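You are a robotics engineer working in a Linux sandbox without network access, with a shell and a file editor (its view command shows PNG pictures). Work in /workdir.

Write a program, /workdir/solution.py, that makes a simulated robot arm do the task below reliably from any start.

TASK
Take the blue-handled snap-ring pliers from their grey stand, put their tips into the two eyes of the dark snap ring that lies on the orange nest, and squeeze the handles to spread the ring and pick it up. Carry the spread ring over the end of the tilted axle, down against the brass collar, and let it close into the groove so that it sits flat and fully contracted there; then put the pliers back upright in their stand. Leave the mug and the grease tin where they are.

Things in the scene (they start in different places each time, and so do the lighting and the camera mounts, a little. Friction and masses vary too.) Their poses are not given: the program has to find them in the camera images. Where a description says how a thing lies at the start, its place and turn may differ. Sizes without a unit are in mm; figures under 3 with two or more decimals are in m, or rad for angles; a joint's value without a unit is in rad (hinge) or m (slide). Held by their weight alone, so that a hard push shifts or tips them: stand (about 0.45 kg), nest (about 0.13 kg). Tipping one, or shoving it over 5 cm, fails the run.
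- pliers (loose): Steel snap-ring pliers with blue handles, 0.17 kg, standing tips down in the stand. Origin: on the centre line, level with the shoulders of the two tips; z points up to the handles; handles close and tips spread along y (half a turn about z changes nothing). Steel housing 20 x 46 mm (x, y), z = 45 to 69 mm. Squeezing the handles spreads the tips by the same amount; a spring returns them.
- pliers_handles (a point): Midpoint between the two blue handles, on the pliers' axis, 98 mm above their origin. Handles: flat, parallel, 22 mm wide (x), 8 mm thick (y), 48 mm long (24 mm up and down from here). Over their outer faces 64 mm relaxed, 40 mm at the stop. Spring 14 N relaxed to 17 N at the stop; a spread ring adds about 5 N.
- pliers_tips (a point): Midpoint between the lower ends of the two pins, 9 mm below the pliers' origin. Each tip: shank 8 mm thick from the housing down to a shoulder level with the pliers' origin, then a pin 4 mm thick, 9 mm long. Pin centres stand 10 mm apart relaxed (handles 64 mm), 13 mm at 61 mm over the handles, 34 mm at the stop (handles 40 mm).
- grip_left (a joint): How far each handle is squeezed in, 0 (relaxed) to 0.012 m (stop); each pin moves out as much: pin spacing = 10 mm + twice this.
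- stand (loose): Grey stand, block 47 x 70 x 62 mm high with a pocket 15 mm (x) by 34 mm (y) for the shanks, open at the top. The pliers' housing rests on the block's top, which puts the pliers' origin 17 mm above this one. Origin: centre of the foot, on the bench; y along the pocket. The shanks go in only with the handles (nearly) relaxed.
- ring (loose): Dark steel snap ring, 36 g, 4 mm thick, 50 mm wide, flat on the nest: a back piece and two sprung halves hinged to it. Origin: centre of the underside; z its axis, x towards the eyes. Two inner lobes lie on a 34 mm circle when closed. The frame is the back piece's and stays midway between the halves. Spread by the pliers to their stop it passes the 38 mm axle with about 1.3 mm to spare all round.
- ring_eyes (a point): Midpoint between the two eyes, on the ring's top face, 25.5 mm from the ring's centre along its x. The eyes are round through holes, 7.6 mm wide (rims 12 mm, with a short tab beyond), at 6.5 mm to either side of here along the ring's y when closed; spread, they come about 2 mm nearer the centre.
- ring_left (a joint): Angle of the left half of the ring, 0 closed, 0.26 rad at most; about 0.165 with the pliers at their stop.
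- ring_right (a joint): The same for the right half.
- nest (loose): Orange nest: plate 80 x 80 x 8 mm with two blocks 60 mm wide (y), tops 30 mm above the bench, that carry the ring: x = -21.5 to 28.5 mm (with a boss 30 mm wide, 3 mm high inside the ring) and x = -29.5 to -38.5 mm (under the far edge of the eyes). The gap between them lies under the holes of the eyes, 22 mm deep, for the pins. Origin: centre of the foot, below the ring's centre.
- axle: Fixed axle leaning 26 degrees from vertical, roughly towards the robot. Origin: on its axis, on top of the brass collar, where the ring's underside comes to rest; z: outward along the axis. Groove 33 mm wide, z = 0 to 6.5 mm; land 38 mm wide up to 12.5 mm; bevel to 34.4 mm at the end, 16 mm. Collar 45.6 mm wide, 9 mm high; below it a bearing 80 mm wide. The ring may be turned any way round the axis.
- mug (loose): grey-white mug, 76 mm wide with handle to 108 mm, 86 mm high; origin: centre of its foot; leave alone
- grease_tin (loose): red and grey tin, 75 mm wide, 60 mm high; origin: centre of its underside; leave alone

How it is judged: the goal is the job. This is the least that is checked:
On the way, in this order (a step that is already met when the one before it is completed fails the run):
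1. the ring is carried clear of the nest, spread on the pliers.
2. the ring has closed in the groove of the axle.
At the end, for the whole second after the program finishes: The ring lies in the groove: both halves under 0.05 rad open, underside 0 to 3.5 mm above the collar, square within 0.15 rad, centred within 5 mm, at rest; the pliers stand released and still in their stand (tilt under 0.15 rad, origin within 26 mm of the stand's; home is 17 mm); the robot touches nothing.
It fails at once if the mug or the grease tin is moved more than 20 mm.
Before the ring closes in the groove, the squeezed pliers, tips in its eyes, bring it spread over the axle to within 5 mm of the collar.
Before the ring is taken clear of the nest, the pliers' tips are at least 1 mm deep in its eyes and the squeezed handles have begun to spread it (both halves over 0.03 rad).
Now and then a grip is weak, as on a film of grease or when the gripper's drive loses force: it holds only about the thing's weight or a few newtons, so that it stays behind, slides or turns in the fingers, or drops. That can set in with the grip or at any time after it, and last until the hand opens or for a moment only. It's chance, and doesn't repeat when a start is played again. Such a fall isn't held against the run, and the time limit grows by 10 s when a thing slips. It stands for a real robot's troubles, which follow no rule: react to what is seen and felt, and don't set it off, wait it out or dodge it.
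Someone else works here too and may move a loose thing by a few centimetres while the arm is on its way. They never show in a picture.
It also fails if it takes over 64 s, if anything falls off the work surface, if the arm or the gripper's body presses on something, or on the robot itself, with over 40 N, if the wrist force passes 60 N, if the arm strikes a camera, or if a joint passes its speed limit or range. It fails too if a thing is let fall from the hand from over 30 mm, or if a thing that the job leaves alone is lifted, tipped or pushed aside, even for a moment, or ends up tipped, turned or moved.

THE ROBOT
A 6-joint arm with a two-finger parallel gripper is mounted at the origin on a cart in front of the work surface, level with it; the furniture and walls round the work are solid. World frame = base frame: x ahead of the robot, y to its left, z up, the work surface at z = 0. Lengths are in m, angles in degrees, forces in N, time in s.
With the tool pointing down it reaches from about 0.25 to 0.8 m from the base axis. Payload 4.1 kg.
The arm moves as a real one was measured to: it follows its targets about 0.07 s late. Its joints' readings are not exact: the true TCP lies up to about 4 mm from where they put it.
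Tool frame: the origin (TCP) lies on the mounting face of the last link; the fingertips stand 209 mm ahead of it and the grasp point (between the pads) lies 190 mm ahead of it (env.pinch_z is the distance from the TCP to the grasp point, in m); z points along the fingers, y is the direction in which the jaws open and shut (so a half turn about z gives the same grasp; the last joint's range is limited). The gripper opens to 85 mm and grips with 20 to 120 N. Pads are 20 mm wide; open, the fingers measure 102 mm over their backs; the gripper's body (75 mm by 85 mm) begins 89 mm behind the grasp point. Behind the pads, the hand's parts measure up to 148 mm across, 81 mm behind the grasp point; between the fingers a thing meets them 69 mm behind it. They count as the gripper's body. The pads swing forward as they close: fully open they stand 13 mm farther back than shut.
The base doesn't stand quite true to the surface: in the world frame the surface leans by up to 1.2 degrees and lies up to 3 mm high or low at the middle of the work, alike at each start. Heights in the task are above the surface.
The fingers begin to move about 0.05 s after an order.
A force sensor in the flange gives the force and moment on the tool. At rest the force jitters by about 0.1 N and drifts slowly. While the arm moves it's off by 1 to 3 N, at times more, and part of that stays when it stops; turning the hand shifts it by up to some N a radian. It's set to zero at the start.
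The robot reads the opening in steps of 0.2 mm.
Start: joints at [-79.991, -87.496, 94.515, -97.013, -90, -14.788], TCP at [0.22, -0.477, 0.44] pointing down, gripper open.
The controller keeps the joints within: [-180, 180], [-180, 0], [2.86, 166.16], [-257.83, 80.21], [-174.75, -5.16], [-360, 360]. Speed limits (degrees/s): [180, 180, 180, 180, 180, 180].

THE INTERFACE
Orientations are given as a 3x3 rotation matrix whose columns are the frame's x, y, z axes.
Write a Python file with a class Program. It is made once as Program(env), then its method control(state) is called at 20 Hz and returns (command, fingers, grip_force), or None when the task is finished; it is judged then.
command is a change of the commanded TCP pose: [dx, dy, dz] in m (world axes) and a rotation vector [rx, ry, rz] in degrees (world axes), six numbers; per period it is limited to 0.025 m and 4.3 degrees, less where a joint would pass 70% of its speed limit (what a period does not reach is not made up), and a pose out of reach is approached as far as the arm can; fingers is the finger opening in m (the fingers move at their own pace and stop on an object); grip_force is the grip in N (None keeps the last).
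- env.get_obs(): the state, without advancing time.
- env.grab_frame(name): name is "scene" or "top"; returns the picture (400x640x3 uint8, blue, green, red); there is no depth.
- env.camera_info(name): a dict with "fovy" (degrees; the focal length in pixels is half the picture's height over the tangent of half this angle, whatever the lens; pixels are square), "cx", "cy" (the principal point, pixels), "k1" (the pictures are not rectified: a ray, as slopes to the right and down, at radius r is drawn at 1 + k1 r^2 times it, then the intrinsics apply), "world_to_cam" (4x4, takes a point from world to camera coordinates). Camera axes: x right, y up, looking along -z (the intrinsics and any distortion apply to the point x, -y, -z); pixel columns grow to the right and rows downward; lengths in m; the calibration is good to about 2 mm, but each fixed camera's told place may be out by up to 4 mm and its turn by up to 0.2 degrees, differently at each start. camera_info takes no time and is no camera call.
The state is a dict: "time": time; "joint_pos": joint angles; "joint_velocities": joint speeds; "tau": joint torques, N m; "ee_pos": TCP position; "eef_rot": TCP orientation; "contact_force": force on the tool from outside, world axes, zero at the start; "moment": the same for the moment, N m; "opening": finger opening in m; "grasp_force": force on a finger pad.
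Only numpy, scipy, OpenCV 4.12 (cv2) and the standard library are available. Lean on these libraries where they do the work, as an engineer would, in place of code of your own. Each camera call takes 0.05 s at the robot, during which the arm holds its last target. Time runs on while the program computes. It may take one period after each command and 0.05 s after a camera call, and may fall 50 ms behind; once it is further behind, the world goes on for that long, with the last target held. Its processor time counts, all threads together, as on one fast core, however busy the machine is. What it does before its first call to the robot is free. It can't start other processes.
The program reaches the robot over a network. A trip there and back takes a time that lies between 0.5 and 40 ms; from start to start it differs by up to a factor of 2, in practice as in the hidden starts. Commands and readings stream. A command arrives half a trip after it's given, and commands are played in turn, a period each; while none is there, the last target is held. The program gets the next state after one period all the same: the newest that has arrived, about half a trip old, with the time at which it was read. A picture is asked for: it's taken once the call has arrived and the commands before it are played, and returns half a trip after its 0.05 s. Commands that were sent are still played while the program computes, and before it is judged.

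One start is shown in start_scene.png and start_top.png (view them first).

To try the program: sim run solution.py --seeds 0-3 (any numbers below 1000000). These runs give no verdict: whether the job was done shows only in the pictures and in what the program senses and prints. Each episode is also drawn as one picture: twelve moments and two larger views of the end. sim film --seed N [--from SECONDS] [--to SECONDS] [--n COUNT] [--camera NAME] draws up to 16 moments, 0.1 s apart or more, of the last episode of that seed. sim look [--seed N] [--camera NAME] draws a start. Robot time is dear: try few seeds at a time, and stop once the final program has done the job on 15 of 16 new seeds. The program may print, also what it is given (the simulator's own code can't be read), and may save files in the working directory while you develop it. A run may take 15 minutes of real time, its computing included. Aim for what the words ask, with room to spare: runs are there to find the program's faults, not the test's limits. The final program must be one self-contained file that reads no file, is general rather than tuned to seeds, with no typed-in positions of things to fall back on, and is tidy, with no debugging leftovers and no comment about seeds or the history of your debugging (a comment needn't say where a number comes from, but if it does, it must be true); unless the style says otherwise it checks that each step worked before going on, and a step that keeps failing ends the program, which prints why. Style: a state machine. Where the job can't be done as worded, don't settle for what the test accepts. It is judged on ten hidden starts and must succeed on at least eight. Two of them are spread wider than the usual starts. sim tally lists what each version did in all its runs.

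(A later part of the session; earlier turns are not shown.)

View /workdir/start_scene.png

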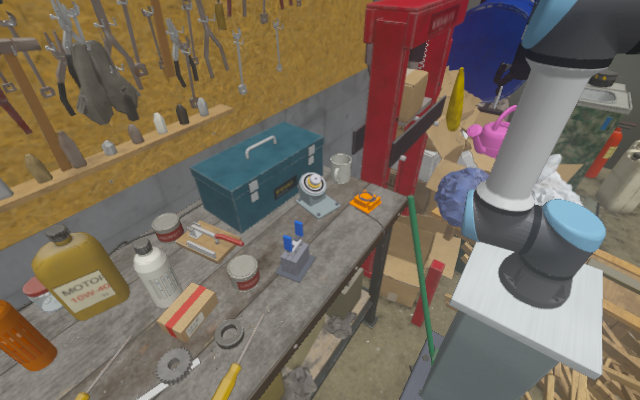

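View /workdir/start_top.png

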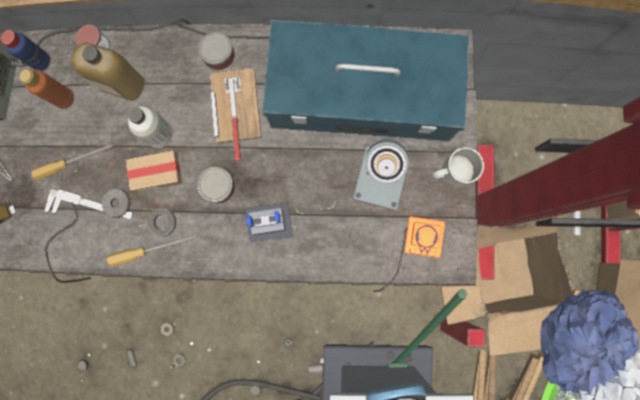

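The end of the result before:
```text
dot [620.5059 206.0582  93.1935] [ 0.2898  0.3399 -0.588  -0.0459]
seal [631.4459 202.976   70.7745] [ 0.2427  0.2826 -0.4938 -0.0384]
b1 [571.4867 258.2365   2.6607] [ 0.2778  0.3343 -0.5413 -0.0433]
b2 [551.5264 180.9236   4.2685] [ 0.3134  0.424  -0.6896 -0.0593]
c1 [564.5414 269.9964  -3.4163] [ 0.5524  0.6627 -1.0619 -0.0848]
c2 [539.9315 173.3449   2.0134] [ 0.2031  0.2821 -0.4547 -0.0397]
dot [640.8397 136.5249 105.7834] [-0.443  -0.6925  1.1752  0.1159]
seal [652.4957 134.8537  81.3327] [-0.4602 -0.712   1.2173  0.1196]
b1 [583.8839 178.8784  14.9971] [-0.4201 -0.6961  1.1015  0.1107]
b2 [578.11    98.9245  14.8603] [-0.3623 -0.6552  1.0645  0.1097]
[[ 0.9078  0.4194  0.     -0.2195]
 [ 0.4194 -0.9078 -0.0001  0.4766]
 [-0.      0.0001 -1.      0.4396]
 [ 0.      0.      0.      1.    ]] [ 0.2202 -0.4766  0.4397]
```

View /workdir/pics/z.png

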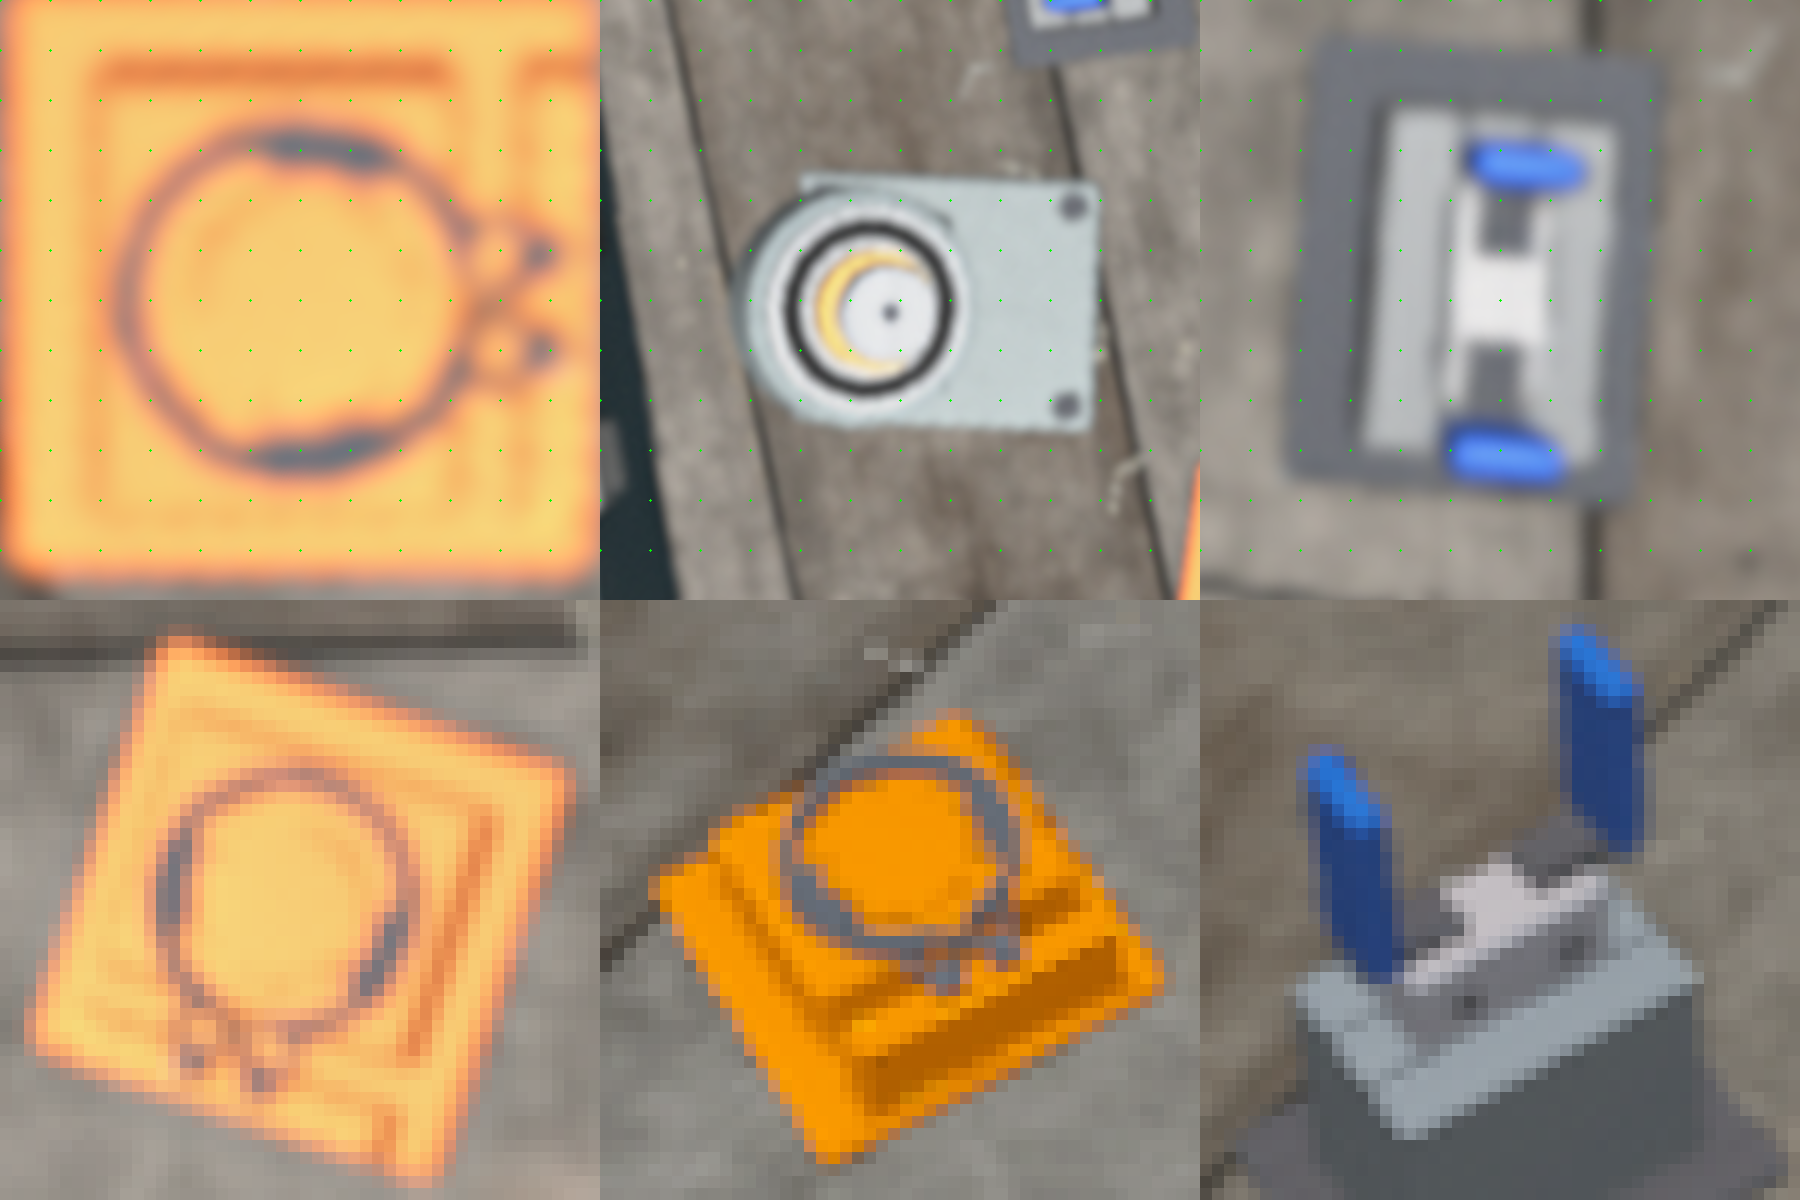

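```bash
cd /workdir; cat > vis.py <<'E'
import cv2
import numpy as np
from scipy.spatial.transform import Rotation

cv2.setNumThreads(1)
MM = 1e-3
DEG = np.pi / 180
X, Y, Z = np.eye(3)


def pose(position=(0, 0, 0), rotvec=(0, 0, 0)):
    T = np.eye(4)
    T[:3, :3] = cv2.Rodrigues(np.array(rotvec, float))[0]
    T[:3, 3] = position
    return T


def shift(x=0, y=0, z=0):
    return pose(np.array([x, y, z]) * MM)


def turn(axis, angle):
    return pose(rotvec=axis * angle)


def apply(T, points):
    return points @ T[:3, :3].T + T[:3, 3]

inv = np.linalg.inv

class Camera:
    def __init__(self, info, blur):
        self.focal = 200 / np.tan(info["fovy"] * DEG / 2)
        self.centre = np.array([info["cx"], info["cy"]])
        self.k1 = info["k1"]
        self.blur = blur
        self.told = inv(info["world_to_cam"])

    def project(self, points):
        slope = points[..., :2] * [1, -1] / -points[..., 2:]
        return self.centre + self.focal * slope * (1 + self.k1 * (slope ** 2).sum(-1, keepdims=True))


class Prism:
    def __init__(self, paint, layer, outline, z0, z1, frame=np.eye(4), taper=1.0):
        outline = np.array(outline, float)
        n = len(outline)
        self.layer = layer
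        self.points = apply(frame, np.r_[np.c_[outline, [z0] * n], np.c_[outline * taper, [z1] * n]] * MM)
        self.faces = [np.arange(n)[::-1], np.arange(n, 2 * n)]
        self.faces += [np.array([i, (i + 1) % n, (i + 1) % n + n, i + n]) for i in range(n)]
        a, b, c = self.points[np.array([f[:3] for f in self.faces]).T]
        self.anchors, self.normals = a, np.cross(b - a, c - b)
        sectors = 4 if n == 4 else 8
        self.paints = [(paint, "bottom"), (paint, "top")] + [(paint, i * sectors // n) for i in range(n)]


def box(paint, layer, xs, ys, zs, frame=np.eye(4)):
    (x0, x1), (y0, y1) = sorted(xs), sorted(ys)
    return Prism(paint, layer, [(x0, y0), (x1, y0), (x1, y1), (x0, y1)], *zs, frame)


def disc(paint, layer, radius, zs, frame=np.eye(4), sides=24, taper=1.0):
    a = np.arange(sides) * 2 * np.pi / sides
    return Prism(paint, layer, radius * np.c_[np.cos(a), np.sin(a)], *zs, frame, taper)


class Shape:
    def __init__(self, parts, plain=False):
        starts = np.cumsum([0] + [len(p.points) for p in parts])
        self.points = np.vstack([p.points for p in parts])
        self.faces = [f + s for p, s in zip(parts, starts) for f in p.faces]
        self.anchors = np.vstack([p.anchors for p in parts])
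        self.normals = np.vstack([p.normals for p in parts])
        self.layers = np.array([p.layer for p in parts for _ in p.faces])
        self.middles = np.array([p.points.mean(0) for p in parts for _ in p.faces])
        ids = {}
        self.paints = [ids.setdefault(k[0] if plain else k, len(ids)) for p in parts for k in p.paints]
        self.paint_count = len(ids)

SUB = 5
GAMMA = 1.0

class Window:
    """bodies: list of (shape, pose in camera), drawn in order."""
    def __init__(self, camera, picture, shape, T, margin=5, backdrop=None):
        self.camera = camera
        px = camera.project(apply(T, shape.points))
        self.lo = np.clip(np.floor(px.min(0)) - margin, 0, (630, 390)).astype(int)
        hi = np.clip(np.ceil(px.max(0)) + margin, self.lo + 10, (640, 400)).astype(int)
        self.w, self.h = hi - self.lo
        area = np.s_[self.lo[1]:hi[1], self.lo[0]:hi[0]]
        self.seen = 255 * (picture[area].astype(np.float32) / 255) ** GAMMA
        self.backdrop = None if backdrop is None else 255 * (backdrop[area].astype(np.float32) / 255) ** GAMMA
        self.cell = (np.arange(self.h * SUB)[:, None] // SUB) * self.w + np.arange(self.w * SUB) // SUB

    def cover(self, bodies):
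        labels = np.zeros((self.h * SUB, self.w * SUB), np.uint8)
        count, polygons = 1, []
        for shape, T in bodies:
            eye = -T[:3, 3] @ T[:3, :3]
            px = (self.camera.project(apply(T, shape.points)) - self.lo + 0.5) * SUB - 0.5
            px = np.round(px * 16).astype(np.int32)
            distance = np.linalg.norm(shape.middles - eye, axis=1)
            for i in np.flatnonzero(((eye - shape.anchors) * shape.normals).sum(1) > 0):
                polygons.append((shape.layers[i], -distance[i], count + shape.paints[i], px[shape.faces[i]]))
            count += shape.paint_count
        for _, _, label, corners in sorted(polygons, key=lambda p: p[:2]):
            cv2.fillConvexPoly(labels, corners, label, shift=4)
        share = np.bincount((self.cell * count + labels).ravel(), minlength=self.w * self.h * count)
        share = share.reshape(self.h, self.w, count).astype(np.float32) / SUB ** 2
        return cv2.GaussianBlur(share, (0, 0), self.camera.blur)

    def explain(self, cover, weight=None):
        empty = cover[..., :1]
        backdrop = self.backdrop
        if backdrop is None:
            free = (empty > 0.97).astype(np.float32) + 1e-6
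            backdrop = cv2.GaussianBlur(self.seen * free, (0, 0), 1.2) / cv2.GaussianBlur(free, (0, 0), 1.2)[..., None]
        A = cover[..., 1:].reshape(self.w * self.h, -1)
        b = (self.seen - empty * backdrop).reshape(-1, 3)
        Aw = A if weight is None else A * weight.reshape(-1, 1)
        mean = (Aw.T @ self.seen.reshape(-1, 3) + 1e-1) / (Aw.sum(0)[:, None] + 1e-3)
        colours = np.linalg.solve(Aw.T @ A + 0.1 * np.eye(A.shape[1]), Aw.T @ b + 0.1 * mean).astype(np.float32)
        return lambda c: c[..., 1:] @ colours + c[..., :1] * backdrop

    def fit(self, scene, steps, blurs=(1.5, 0.7, 0.3)):
        x = np.zeros(len(steps))
        weight = None
        for sigma in blurs:
            smooth = lambda im: cv2.GaussianBlur(im, (0, 0), sigma)
            J = None
            for _ in range(5):
                cover = self.cover(scene(x * steps))
                paint = self.explain(cover, weight)
                if J is None:
                    J = np.stack([smooth(paint(self.cover(scene((x + e) * steps)) - self.cover(scene((x - e) * steps)))).ravel() / 2 for e in np.eye(len(x))], 1)
                error = smooth(self.seen - paint(cover))
                weight = 1 / (1 + (error ** 2).mean(-1) / 15 ** 2)
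                Jw = J * np.repeat(weight.ravel(), 3)[:, None]
                H = Jw.T @ J + 10 * np.eye(len(x))
                dx = np.linalg.solve(H, Jw.T @ error.ravel())
                x += dx
                if np.abs(dx).max() < 0.1 * sigma: break
        inside = 1 - cover[..., 0]
        self.drawn = paint(cover)
        rms = np.sqrt(((error ** 2).mean(-1) * inside).sum() / inside.sum())
        return x * steps, inv(H) * np.outer(steps, steps) * rms ** 2, rms


def nest_shape():
    return Shape([box("plate", 0, (-40, 40), (-40, 40), (0, 8)),
                  box("block", 1, (-28.5, 21.5), (-30, 30), (8, 30)),
                  box("block", 1, (29.5, 38.5), (-30, 30), (8, 30)),
                  disc("boss", 2, 15, (30, 33), sides=16)])

def arc(inner, outer, a0, a1, pieces, frame):
    a = np.linspace(*sorted((a0, a1)), pieces + 1) * DEG
    u = np.c_[np.cos(a), np.sin(a)]
    return [Prism("steel", 10, [inner * p, outer * p, outer * q, inner * q], 0, 4, frame) for p, q in zip(u, u[1:])]

def ring_shape(ri=22.3, ro=24.8, li=18.5, l0=62, l1=102, tab=34.5, tw=2, end=28, angle=0):
    parts = []
    for side in (-1, 1):
        half = shift(-23.5) @ turn(Z, side * angle) @ shift(23.5)
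        eye = half @ shift(25.5, side * 6.5)
        parts += arc(ri, ro, side * end, side * 180, 8, half)
        parts += arc(li, ri, side * l0, side * l1, 2, half)
        parts += arc(4.1, 6, 0, 360, 8, eye)
        parts.append(box("steel", 10, (5, tab - 25.5), (-tw, tw), (0, 4), eye))
    return Shape(parts, plain=True)

def stand_shape(fx=35.5, fy=45, fz=4):
    return Shape([box("foot", 0, (-fx, fx), (-fy, fy), (0, fz)),
                  box("block", 1, (-23.5, 23.5), (-35, 35), (fz, 62)),
                  box("pocket", 2, (-7.5, 7.5), (-17, 17), (61.9, 62))])

def pliers_shape(squeeze=0, ax=6, a0=9, az0=66, az1=74):
    parts = [box("housing", 13, (-10, 10), (-23, 23), (45, 69))]
    for side in (-1, 1):
        tip, handle = shift(y=side * (5 + squeeze)), shift(y=-side * squeeze)
        parts += [disc("pin", 9, 2, (-9, 0), tip, 8), disc("shank", 12, 4, (0, 45), tip, 8),
                  box("arm", 14, (-ax, ax), (side * a0, side * 28), (az0, az1), handle),
                  box("handle", 15, (-11, 11), (side * 24, side * 32), (74, 122), handle)]
    return parts

def parked_shape(**k):
    return Shape([p for p in pliers_shape(**k) if p.layer > 12])

def axle_shape(h=82, lean=26, x0=-45, x1=75, py=50, pz=8, bx=65, by=40, br=4.5, bz=11, R=40, R2=35.5, so=32, si=26.5, zb=-10, zl=-35, dot=2.5, px0=-35, px1=15, pw=30, bx0=-35):
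    A = shift(z=h) @ turn(Y, lean * DEG)
    parts = [box("plate", 0, (x0, x1), (-py, py), (0, pz)), box("post", 2, (px0, px1), (-pw, pw), (pz, 55)),
             disc("housing", 3, R, (zl, zb), A), disc("race", 4, R2, (zb, -9), A), disc("seal", 5, so, (-9.05, -9), A),
             disc("race", 6, si, (-9.05, -9), A), disc("collar", 7, 22.8, (-9, 0), A), disc("groove", 8, 16.5, (0, 6.5), A),
             disc("land", 11, 19, (6.5, 12.5), A), disc("end", 11.1, 19, (12.5, 16), A, taper=17.2 / 19), disc("dot", 11.2, dot, (15.95, 16), A, 8)]
    parts += [disc("bolt", 1, br, (pz, bz), shift(x, y), 8) for x in (bx0, bx) for y in (-by, by)]
    return Shape(parts)
E
cat > t1.py <<'E'
from c import *
import vis,time,sys
from vis import *
from scipy.optimize import least_squares
def back(i,n,px,h):
    r=least_squares(lambda p:proj(D[i][n][0],np.r_[p,h])-px,[.5,.2]);return np.r_[r.x,0]
init={'nest':([(281,228,152),(269,201,173),(245,227,160),(279,225,185),(251,194,180),(409,211,145),(430,230,200),(216,186,158)],.034),
'axle':([(319,154,163),(342,200,196),(307,162,167),(346,162,180),(327,152,168),(336,178,176),(338,150,177),(298,176,173)],.074),
'stand':([(441,222,17),(446,214,10),(368,211,-3),(409,201,5),(443,228,-12),(258,222,-8),(238,220,-21),(388,190,38)],.086)}
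def bodies(o,k={}):
    if o=='nest': return [(nest_shape(),np.eye(4)),(ring_shape(**k),shift(z=30))]
    if o=='axle': return [(axle_shape(**k),np.eye(4))]
    return [(stand_shape(**{a:b for a,b in k.items() if a[0]=='f'}),np.eye(4)),(parked_shape(**{a:b for a,b in k.items() if a[0]!='f'}),shift(z=17))]
def mv(T,x): return pose((x[0],x[1],0))@T@turn(Z,x[2])
def tile(w,s=4):
    o=np.zeros((75*s,150*s,3),np.uint8)
    for j,im in enumerate((w.seen,w.drawn)):
        a=cv2.resize(np.clip(im,0,255).astype(np.uint8),None,fx=s,fy=s,interpolation=0)[:75*s,:75*s];o[:a.shape[0],j*75*s:j*75*s+a.shape[1]]=a
    return o
BL={'top':.85,'scene':.45}
if __name__=='__main__':
  P={};rows=[]
  for o,(L,h) in init.items():
    B=bodies(o)
    for n in('top','scene'):
        row=[]
        for i,(u,v,a) in enumerate(L):
            cam=Camera(D[i][n][0],BL[n]);T=inv(cam.told)@pose(back(i,'top',(u,v),h),Z*a*DEG)
            if o=='axle':T=T@shift(4)
            t=time.time();w=Window(cam,D[i][n][1][0],B[0][0],T,margin=5 if o!='stand' else 5 if n=='top' else 22)
            x,C,r=w.fit(lambda x:[(s,mv(T,x)@M) for s,M in B],np.array([1e-3,1e-3,.025]))
            P[o,n,i]=mv(T,x);print(o,n,i,x[:2]*1e3,'%.2f'%(a+x[2]/DEG),np.sqrt(np.diag(C))*[1e3,1e3,57],'%.1f %.2fs'%(r,time.time()-t))
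            if i in(0,2,6):row.append(tile(w))
        rows.append(np.hstack(row))
  cv2.imwrite('pics/z.png',np.vstack(rows));pickle.dump(P,open('data/P.pkl','wb'))
E
OMP_NUM_THREADS=1 python3 t1.py
```

View /workdir/pics/z.png

```text
nest top 0 [-2.4906  1.6841] 152.76 [0.031  0.0342 0.0698] 9.1 0.04s
nest top 1 [-2.188   0.4372] 169.02 [0.0242 0.0267 0.0561] 7.7 0.02s
nest top 2 [-2.2442  0.4333] 159.86 [0.0288 0.0355 0.0679] 9.2 0.03s
nest top 3 [-2.0298  0.1118] 186.26 [0.0325 0.0351 0.0716] 9.6 0.03s
nest top 4 [-2.492   1.8024] 181.93 [0.0266 0.0297 0.0595] 10.3 0.03s
nest top 5 [3.0831 2.3289] 143.43 [0.0273 0.0289 0.063 ] 10.1 0.03s
nest top 6 [-1.5799  1.9948] 199.92 [0.0213 0.0246 0.0516] 7.6 0.02s
nest top 7 [-2.2621  1.0974] 156.37 [0.0262 0.0287 0.0571] 11.1 0.04s
nest scene 0 [ 3.5833 -3.2636] 152.69 [0.0431 0.041  0.1064] 14.2 0.03s
nest scene 1 [-2.3642  1.2358] 169.83 [0.054  0.045  0.1298] 15.7 0.03s
nest scene 2 [ 0.2912 -8.3491] 160.56 [0.0416 0.0386 0.0996] 14.7 0.03s
nest scene 3 [-4.4628 -2.458 ] 186.29 [0.0463 0.0382 0.1092] 15.1 0.03s
nest scene 4 [-1.4554  1.1168] 183.10 [0.0515 0.0415 0.1226] 15.6 0.03s
nest scene 5 [-1.6206  7.1937] 143.72 [0.1027 0.0889 0.2384] 20.3 0.03s
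nest scene 6 [-7.2503  3.5612] 200.31 [0.0875 0.0815 0.1764] 17.5 0.03s
nest scene 7 [-3.1157 -3.4727] 156.42 [0.0561 0.0543 0.1332] 22.2 0.03s
axle top 0 [ 0.7735 -1.7354] 163.58 [0.0359 0.0356 0.0781] 18.9 0.12s
axle top 1 [-1.4353 -3.363 ] 195.39 [0.035  0.034  0.0977] 16.4 0.11s
axle top 2 [-1.3092 -0.7156] 166.53 [0.0363 0.0358 0.0765] 19.5 0.11s
axle top 3 [ 0.1712 -0.0644] 182.90 [0.0348 0.0326 0.0678] 17.7 0.06s
axle top 4 [ 1.9963 -3.5045] 166.00 [0.0354 0.0353 0.0729] 16.2 0.13s
axle top 5 [ 3.3411 -1.4151] 173.54 [0.0333 0.0308 0.1023] 16.3 0.08s
axle top 6 [-0.3391 -0.3059] 176.61 [0.0337 0.032  0.0924] 15.3 0.08s
axle top 7 [-1.5527 -6.073 ] 171.47 [0.0358 0.0344 0.0824] 15.2 0.12s
axle scene 0 [4.4042 0.4327] 165.30 [0.1084 0.0985 0.2056] 25.5 0.07s
axle scene 1 [1.0645 2.6992] 195.77 [0.0788 0.067  0.1541] 18.7 0.06s
axle scene 2 [ 1.4939 -3.236 ] 165.07 [0.0494 0.047  0.1497] 19.8 0.08s
axle scene 3 [-2.023   0.8991] 183.54 [0.0886 0.0712 0.1637] 21.6 0.07s
axle scene 4 [4.69   2.9747] 167.61 [0.106  0.0887 0.1888] 23.9 0.07s
axle scene 5 [1.951  4.0591] 174.32 [0.1308 0.1078 0.2438] 31.1 0.08s
axle scene 6 [-4.2667  2.0543] 176.34 [0.1086 0.0882 0.1928] 22.5 0.07s
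axle scene 7 [ 2.6679 -1.1069] 170.73 [0.0622 0.0572 0.1687] 19.9 0.10s
stand top 0 [-4.1485 -6.2605] 16.91 [0.0254 0.0258 0.0576] 7.5 0.03s
stand top 1 [-5.1333 -2.0492] 10.13 [0.0247 0.03   0.0615] 8.4 0.02s
stand top 2 [-1.8546 -0.0356] -4.61 [0.0296 0.0199 0.0534] 8.0 0.02s
stand top 3 [1.878  0.0283] 4.23 [0.0275 0.0222 0.0556] 10.3 0.02s
stand top 4 [-2.873  -4.6745] -13.77 [0.0249 0.0201 0.052 ] 9.3 0.03s
stand top 5 [-1.0835 -1.4308] -10.95 [0.0229 0.0157 0.0424] 8.5 0.02s
stand top 6 [-2.464 -2.981] -19.56 [0.0244 0.0211 0.0538] 8.4 0.03s
stand top 7 [ 0.611  -2.1722] 39.39 [0.0184 0.0178 0.0448] 8.5 0.03s
stand scene 0 [10.2747 -3.3161] 16.11 [0.0459 0.0516 0.0938] 8.8 0.04s
stand scene 1 [-2.8027  1.6472] 10.59 [0.0443 0.0498 0.0949] 10.7 0.03s
stand scene 2 [ 2.3711 -4.8208] -4.29 [0.042  0.053  0.0889] 10.3 0.04s
stand scene 3 [-1.9083  3.3287] 3.77 [0.0517 0.052  0.117 ] 11.2 0.04s
stand scene 4 [3.7129 4.8351] -13.29 [0.057 0.049 0.14 ] 12.3 0.04s
stand scene 5 [-0.2386 -0.9911] -9.83 [0.0388 0.0363 0.0985] 13.5 0.04s
stand scene 6 [-4.0428 -3.2679] -19.31 [0.029  0.0264 0.0727] 9.1 0.05s
stand scene 7 [ 2.7706 -0.3696] 38.92 [0.0424 0.0376 0.0877] 9.1 0.03s
```

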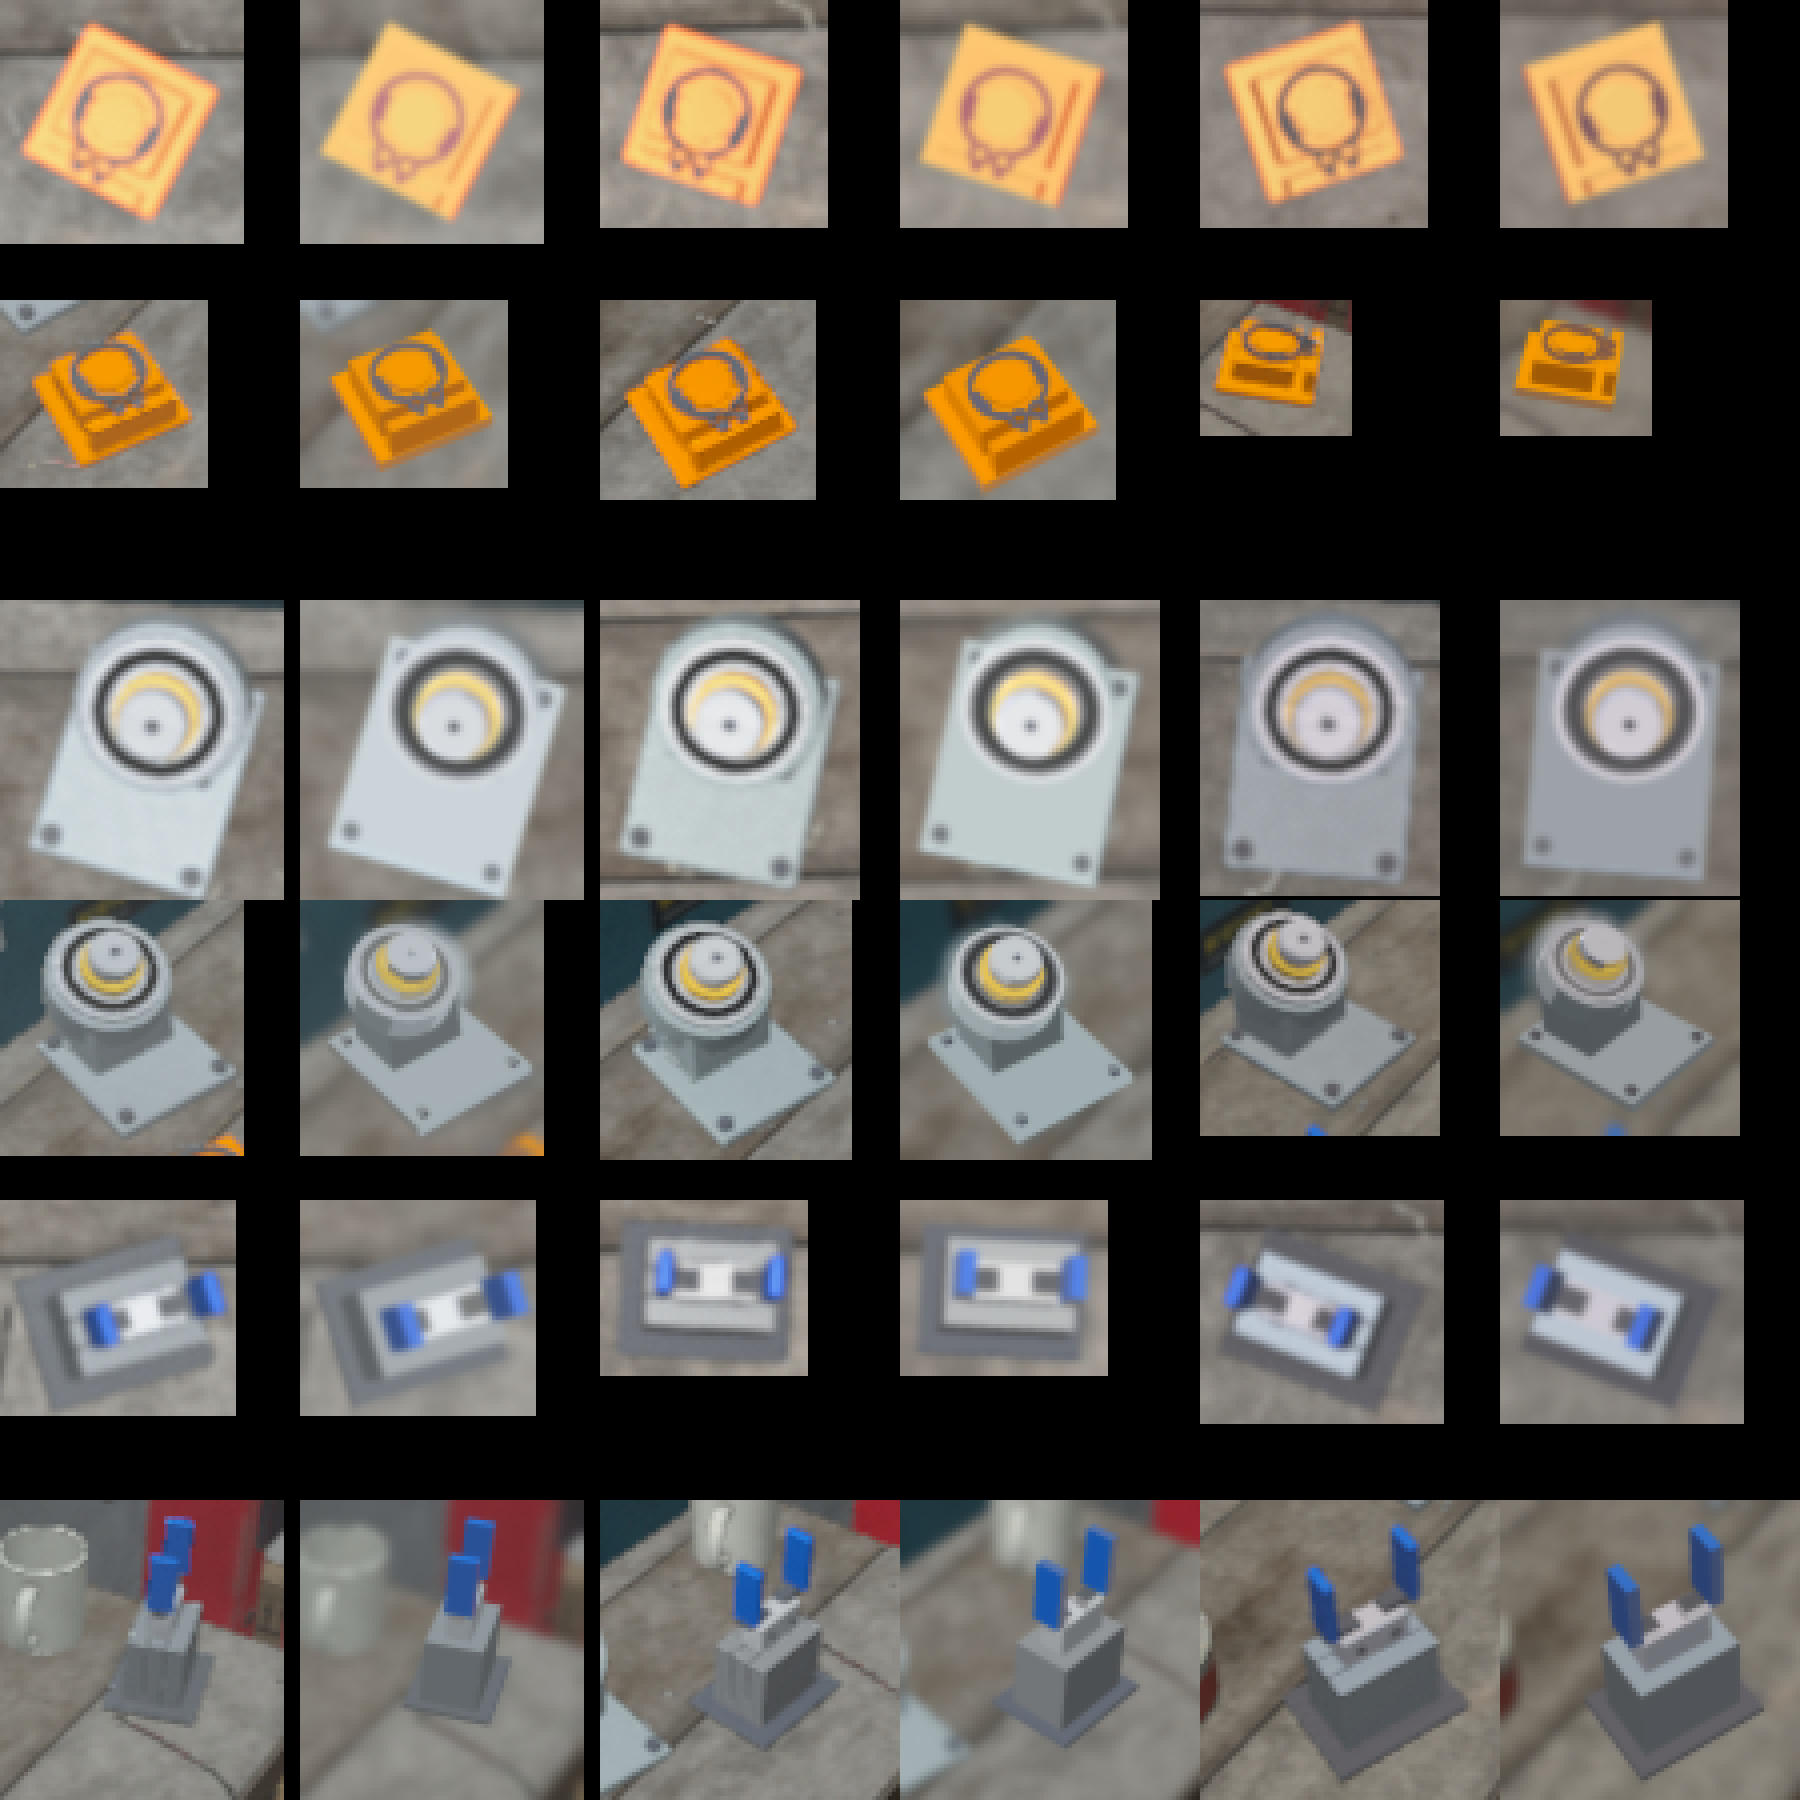

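```bash
cd /workdir; python3 - <<'E'
s=open('vis.py').read()
s=s.replace('def nest_shape():','def nest_shape(n0=0):').replace('(-40, 40), (0, 8))','(-40, 40), (n0, 8))')
s=s.replace('bx0=-35):','bx0=-35, zs=-9):').replace('''disc("race", 4, R2, (zb, -9), A), disc("seal", 5, so, (-9.05, -9), A),
             disc("race", 6, si, (-9.05, -9), A)''','''disc("race", 4, R2, (zs-.1, zs), A), disc("seal", 5, so, (zs-.05, zs), A),
             disc("race", 6, si, (zs-.05, zs), A)''')
open('vis.py','w').write(s)
s=open('t1.py').read()
s=s.replace("[(nest_shape(),np.eye(4)),(ring_shape(**k)","[(nest_shape(k.get('n0',0)),np.eye(4)),(ring_shape(**{a:b for a,b in k.items() if a!='n0'})")
open('t1.py','w').write(s)
E
cat > t2.py <<'E'
from t1 import *
P=pickle.load(open('data/P.pkl','rb'))
K={'axle':dict(h=82,x0=-42,x1=75,py=50,bx=65,by=40,br=5,bz=10,R=43,R2=39,so=33,si=27.5,zb=-10,zl=-35,dot=2.5,px0=-35,px1=15,pw=30,bx0=-30,zs=-9),
'nest':dict(n0=3,ri=22.3,ro=24.8,li=18.5,l0=62,l1=102,tab=34.5,tw=2,end=28),'stand':dict(fx=35.5,fy=45,fz=4,ax=6,a0=9,az0=66,az1=74)}
o=sys.argv[1];k=K[o];vis.GAMMA=float(sys.argv[2]) if len(sys.argv)>2 else 1
tilt=np.zeros(2)
def tl(cam,T,t):
    W=cam.told@T;W[:3,:3]=pose(rotvec=np.r_[t,0])[:3,:3]@W[:3,:3];return inv(cam.told)@W
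for it in range(9):
    B=bodies(o,k);Bs=[(bodies(o,{**k,a:k[a]+.5}),bodies(o,{**k,a:k[a]-.5})) for a in k]
    m=len(k)+2;H=np.eye(m)*50;g=np.zeros(m);rs=[];rows=[];per=[]
    for n in('top','scene'):
      row=[]
      for i in range(8):
        cam=Camera(D[i][n][0],BL[n]);T=P[o,n,i]
        w=Window(cam,D[i][n][1][0],B[0][0],T,margin=22 if (o,n)==('stand','scene') else 6)
        sc=lambda T,B=B,t=tilt:[(s,tl(cam,T,t)@M) for s,M in B]
        x,C,r=w.fit(lambda x:sc(mv(T,x)),np.array([1e-3,1e-3,.025]),(.7,.3));T=P[o,n,i]=mv(T,x);rs.append(r)
        c=w.cover(sc(T));p=w.explain(c);e=w.seen-p(c);wt=np.repeat((1/(1+(e**2).mean(-1)/20**2)).ravel(),3)
        J=[p(w.cover(sc(mv(T,d)))-w.cover(sc(mv(T,-d)))).ravel() for d in np.diag([5e-4,5e-4,.012])]
        J+=[p(w.cover(sc(T,a))-w.cover(sc(T,b))).ravel() for a,b in Bs]
        J+=[p(w.cover(sc(T,B,tilt+d))-w.cover(sc(T,B,tilt-d))).ravel() for d in np.eye(2)*.5*DEG]
        J=np.array(J,float).T;h=(J.T*wt)@J;gg=(J.T*wt)@e.ravel();S=h[3:,:3]@inv(h[:3,:3])
        hh=h[3:,3:]-S@h[:3,3:];g1=gg[3:]-S@gg[:3];H+=hh;g+=g1;per.append(g1[0]/hh[0,0])
        if i in(0,2,6):row.append(tile(w))
      rows.append(np.hstack(row))
    d=np.linalg.solve(H,g)
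    for a,v in zip(k,d):k[a]+=np.clip(v,-3,3)
    tilt=tilt+d[-2:]*DEG
print(o,{a:round(float(v),1) for a,v in k.items()},tilt/DEG,'\n',np.round(rs,1),'\n',np.round(per,2))
print(np.array([[np.degrees(np.arctan2(*(inv(D[i][n][0]['world_to_cam'])@P[o,n,i])[1::-1,0])) for i in range(8)] for n in('top','scene')]))
cv2.imwrite(f'pics/z_{o}.png',np.vstack(rows))
E
export OMP_NUM_THREADS=1; python3 t2.py nest 2.2 > n2 & python3 t2.py axle >a1 & python3 t2.py stand >a2; wait; python3 t2.py nest; cat a1 a2 n2; rm a1 a2 n2; python3 -c "
import cv2,numpy as np;cv2.imwrite('pics/z.png',np.vstack([cv2.imread(f'pics/z_{o}.png') for o in('nest','axle')]))"
```

View /workdir/pics/z.png

```text
nest {'n0': 4.3, 'ri': 22.0, 'ro': 24.4, 'li': 18.1, 'l0': 58.2, 'l1': 106.2, 'tab': 34.2, 'tw': 2.0, 'end': 26.2} [-0.3884  0.5423] 
 [ 8.9  7.2  8.7  9.4  9.5  9.5  7.2 10.  12.7 14.5 12.8 14.6 14.4 16.4 13.2 19.8] 
 [-0.57 -0.45 -0.82 -1.18 -0.63  0.1  -0.01 -0.56  0.08  0.04  0.18 -0.05  0.14  0.03 -0.28  0.61]
[[ 152.6952  169.0637  159.8737 -173.6911 -178.0362  143.4355 -160.1187  156.2716]
 [ 152.7212  169.1757  160.2116 -173.7691 -177.4781  143.736  -160.1455  156.2566]]
axle {'h': 85.2, 'x0': -40.7, 'x1': 74.8, 'py': 49.3, 'bx': 67.1, 'by': 40.2, 'br': 5.9, 'bz': 11.6, 'R': 46.2, 'R2': 40.7, 'so': 33.8, 'si': 27.9, 'zb': -15.6, 'zl': -18.7, 'dot': 3.5, 'px0': -40.6, 'px1': 17.4, 'pw': 33.5, 'bx0': -33.3, 'zs': -8.6} [-0.7693  0.3845] 
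 [ 4.6  4.7  5.6  4.3  4.3  4.   4.   4.1  6.9  6.8  8.3  7.7  7.6 18.2  7.3  6.7] 
 [ 0.73 -0.49  0.54  0.53  0.06 -0.25  0.29  0.78  0.25  0.45  0.04  0.16  0.03  0.04  0.25  0.16]
[[ 163.4747 -164.7948  165.9345 -177.0868  165.5488  172.6806  176.0894  170.8051]
 [ 163.2108 -165.3085  165.887  -177.4459  165.4178  172.7185  175.2771  170.0677]]
stand {'fx': 37.6, 'fy': 47.3, 'fz': 7.7, 'ax': 6.0, 'a0': 8.5, 'az0': 72.1, 'az1': 75.1} [-1.0655  0.1155] 
 [ 6.6  7.2  6.8  8.9  7.6  7.2  7.1  6.9  8.3 10.1  9.7  9.5 10.1 11.2  7.5  8.3] 
 [ 0.71  0.3   0.52  0.31  0.08  0.13  0.05  0.13  0.06  0.25 -0.78 -0.56 -0.63 -0.64 -0.5   0.09]
[[ 16.6159   9.7985  -4.6615   4.0925 -13.9099 -11.025  -19.7711  39.2728]
 [ 16.8373  10.4454  -4.2096   4.0488 -13.5381 -10.4711 -19.9127  39.0359]]
nest {'n0': 4.6, 'ri': 21.9, 'ro': 24.4, 'li': 18.1, 'l0': 57.7, 'l1': 105.9, 'tab': 34.4, 'tw': 2.0, 'end': 27.6} [-0.4826  0.5846] 
 [13.2 10.1 12.7 14.1 13.6 13.3  9.9 14.5 12.2 15.1 14.8 15.4 15.6 17.4 13.6 18.9] 
 [-0.5  -1.   -0.03 -1.92 -0.21 -0.47  0.05 -0.23  0.06 -0.19  0.3  -0.48 -0.1   0.21  0.07  0.52]
[[ 152.7108  169.1442  159.964  -173.7961 -178.0125  143.5008 -160.1264  156.1891]
 [ 152.6485  169.1779  160.1406 -173.6775 -177.5974  143.7824 -160.2524  156.0527]]
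/workdir/t2.py:24: RuntimeWarning: invalid value encountered in scalar divide
  hh=h[3:,3:]-S@h[:3,3:];g1=gg[3:]-S@gg[:3];H+=hh;g+=g1;per.append(g1[0]/hh[0,0])
```

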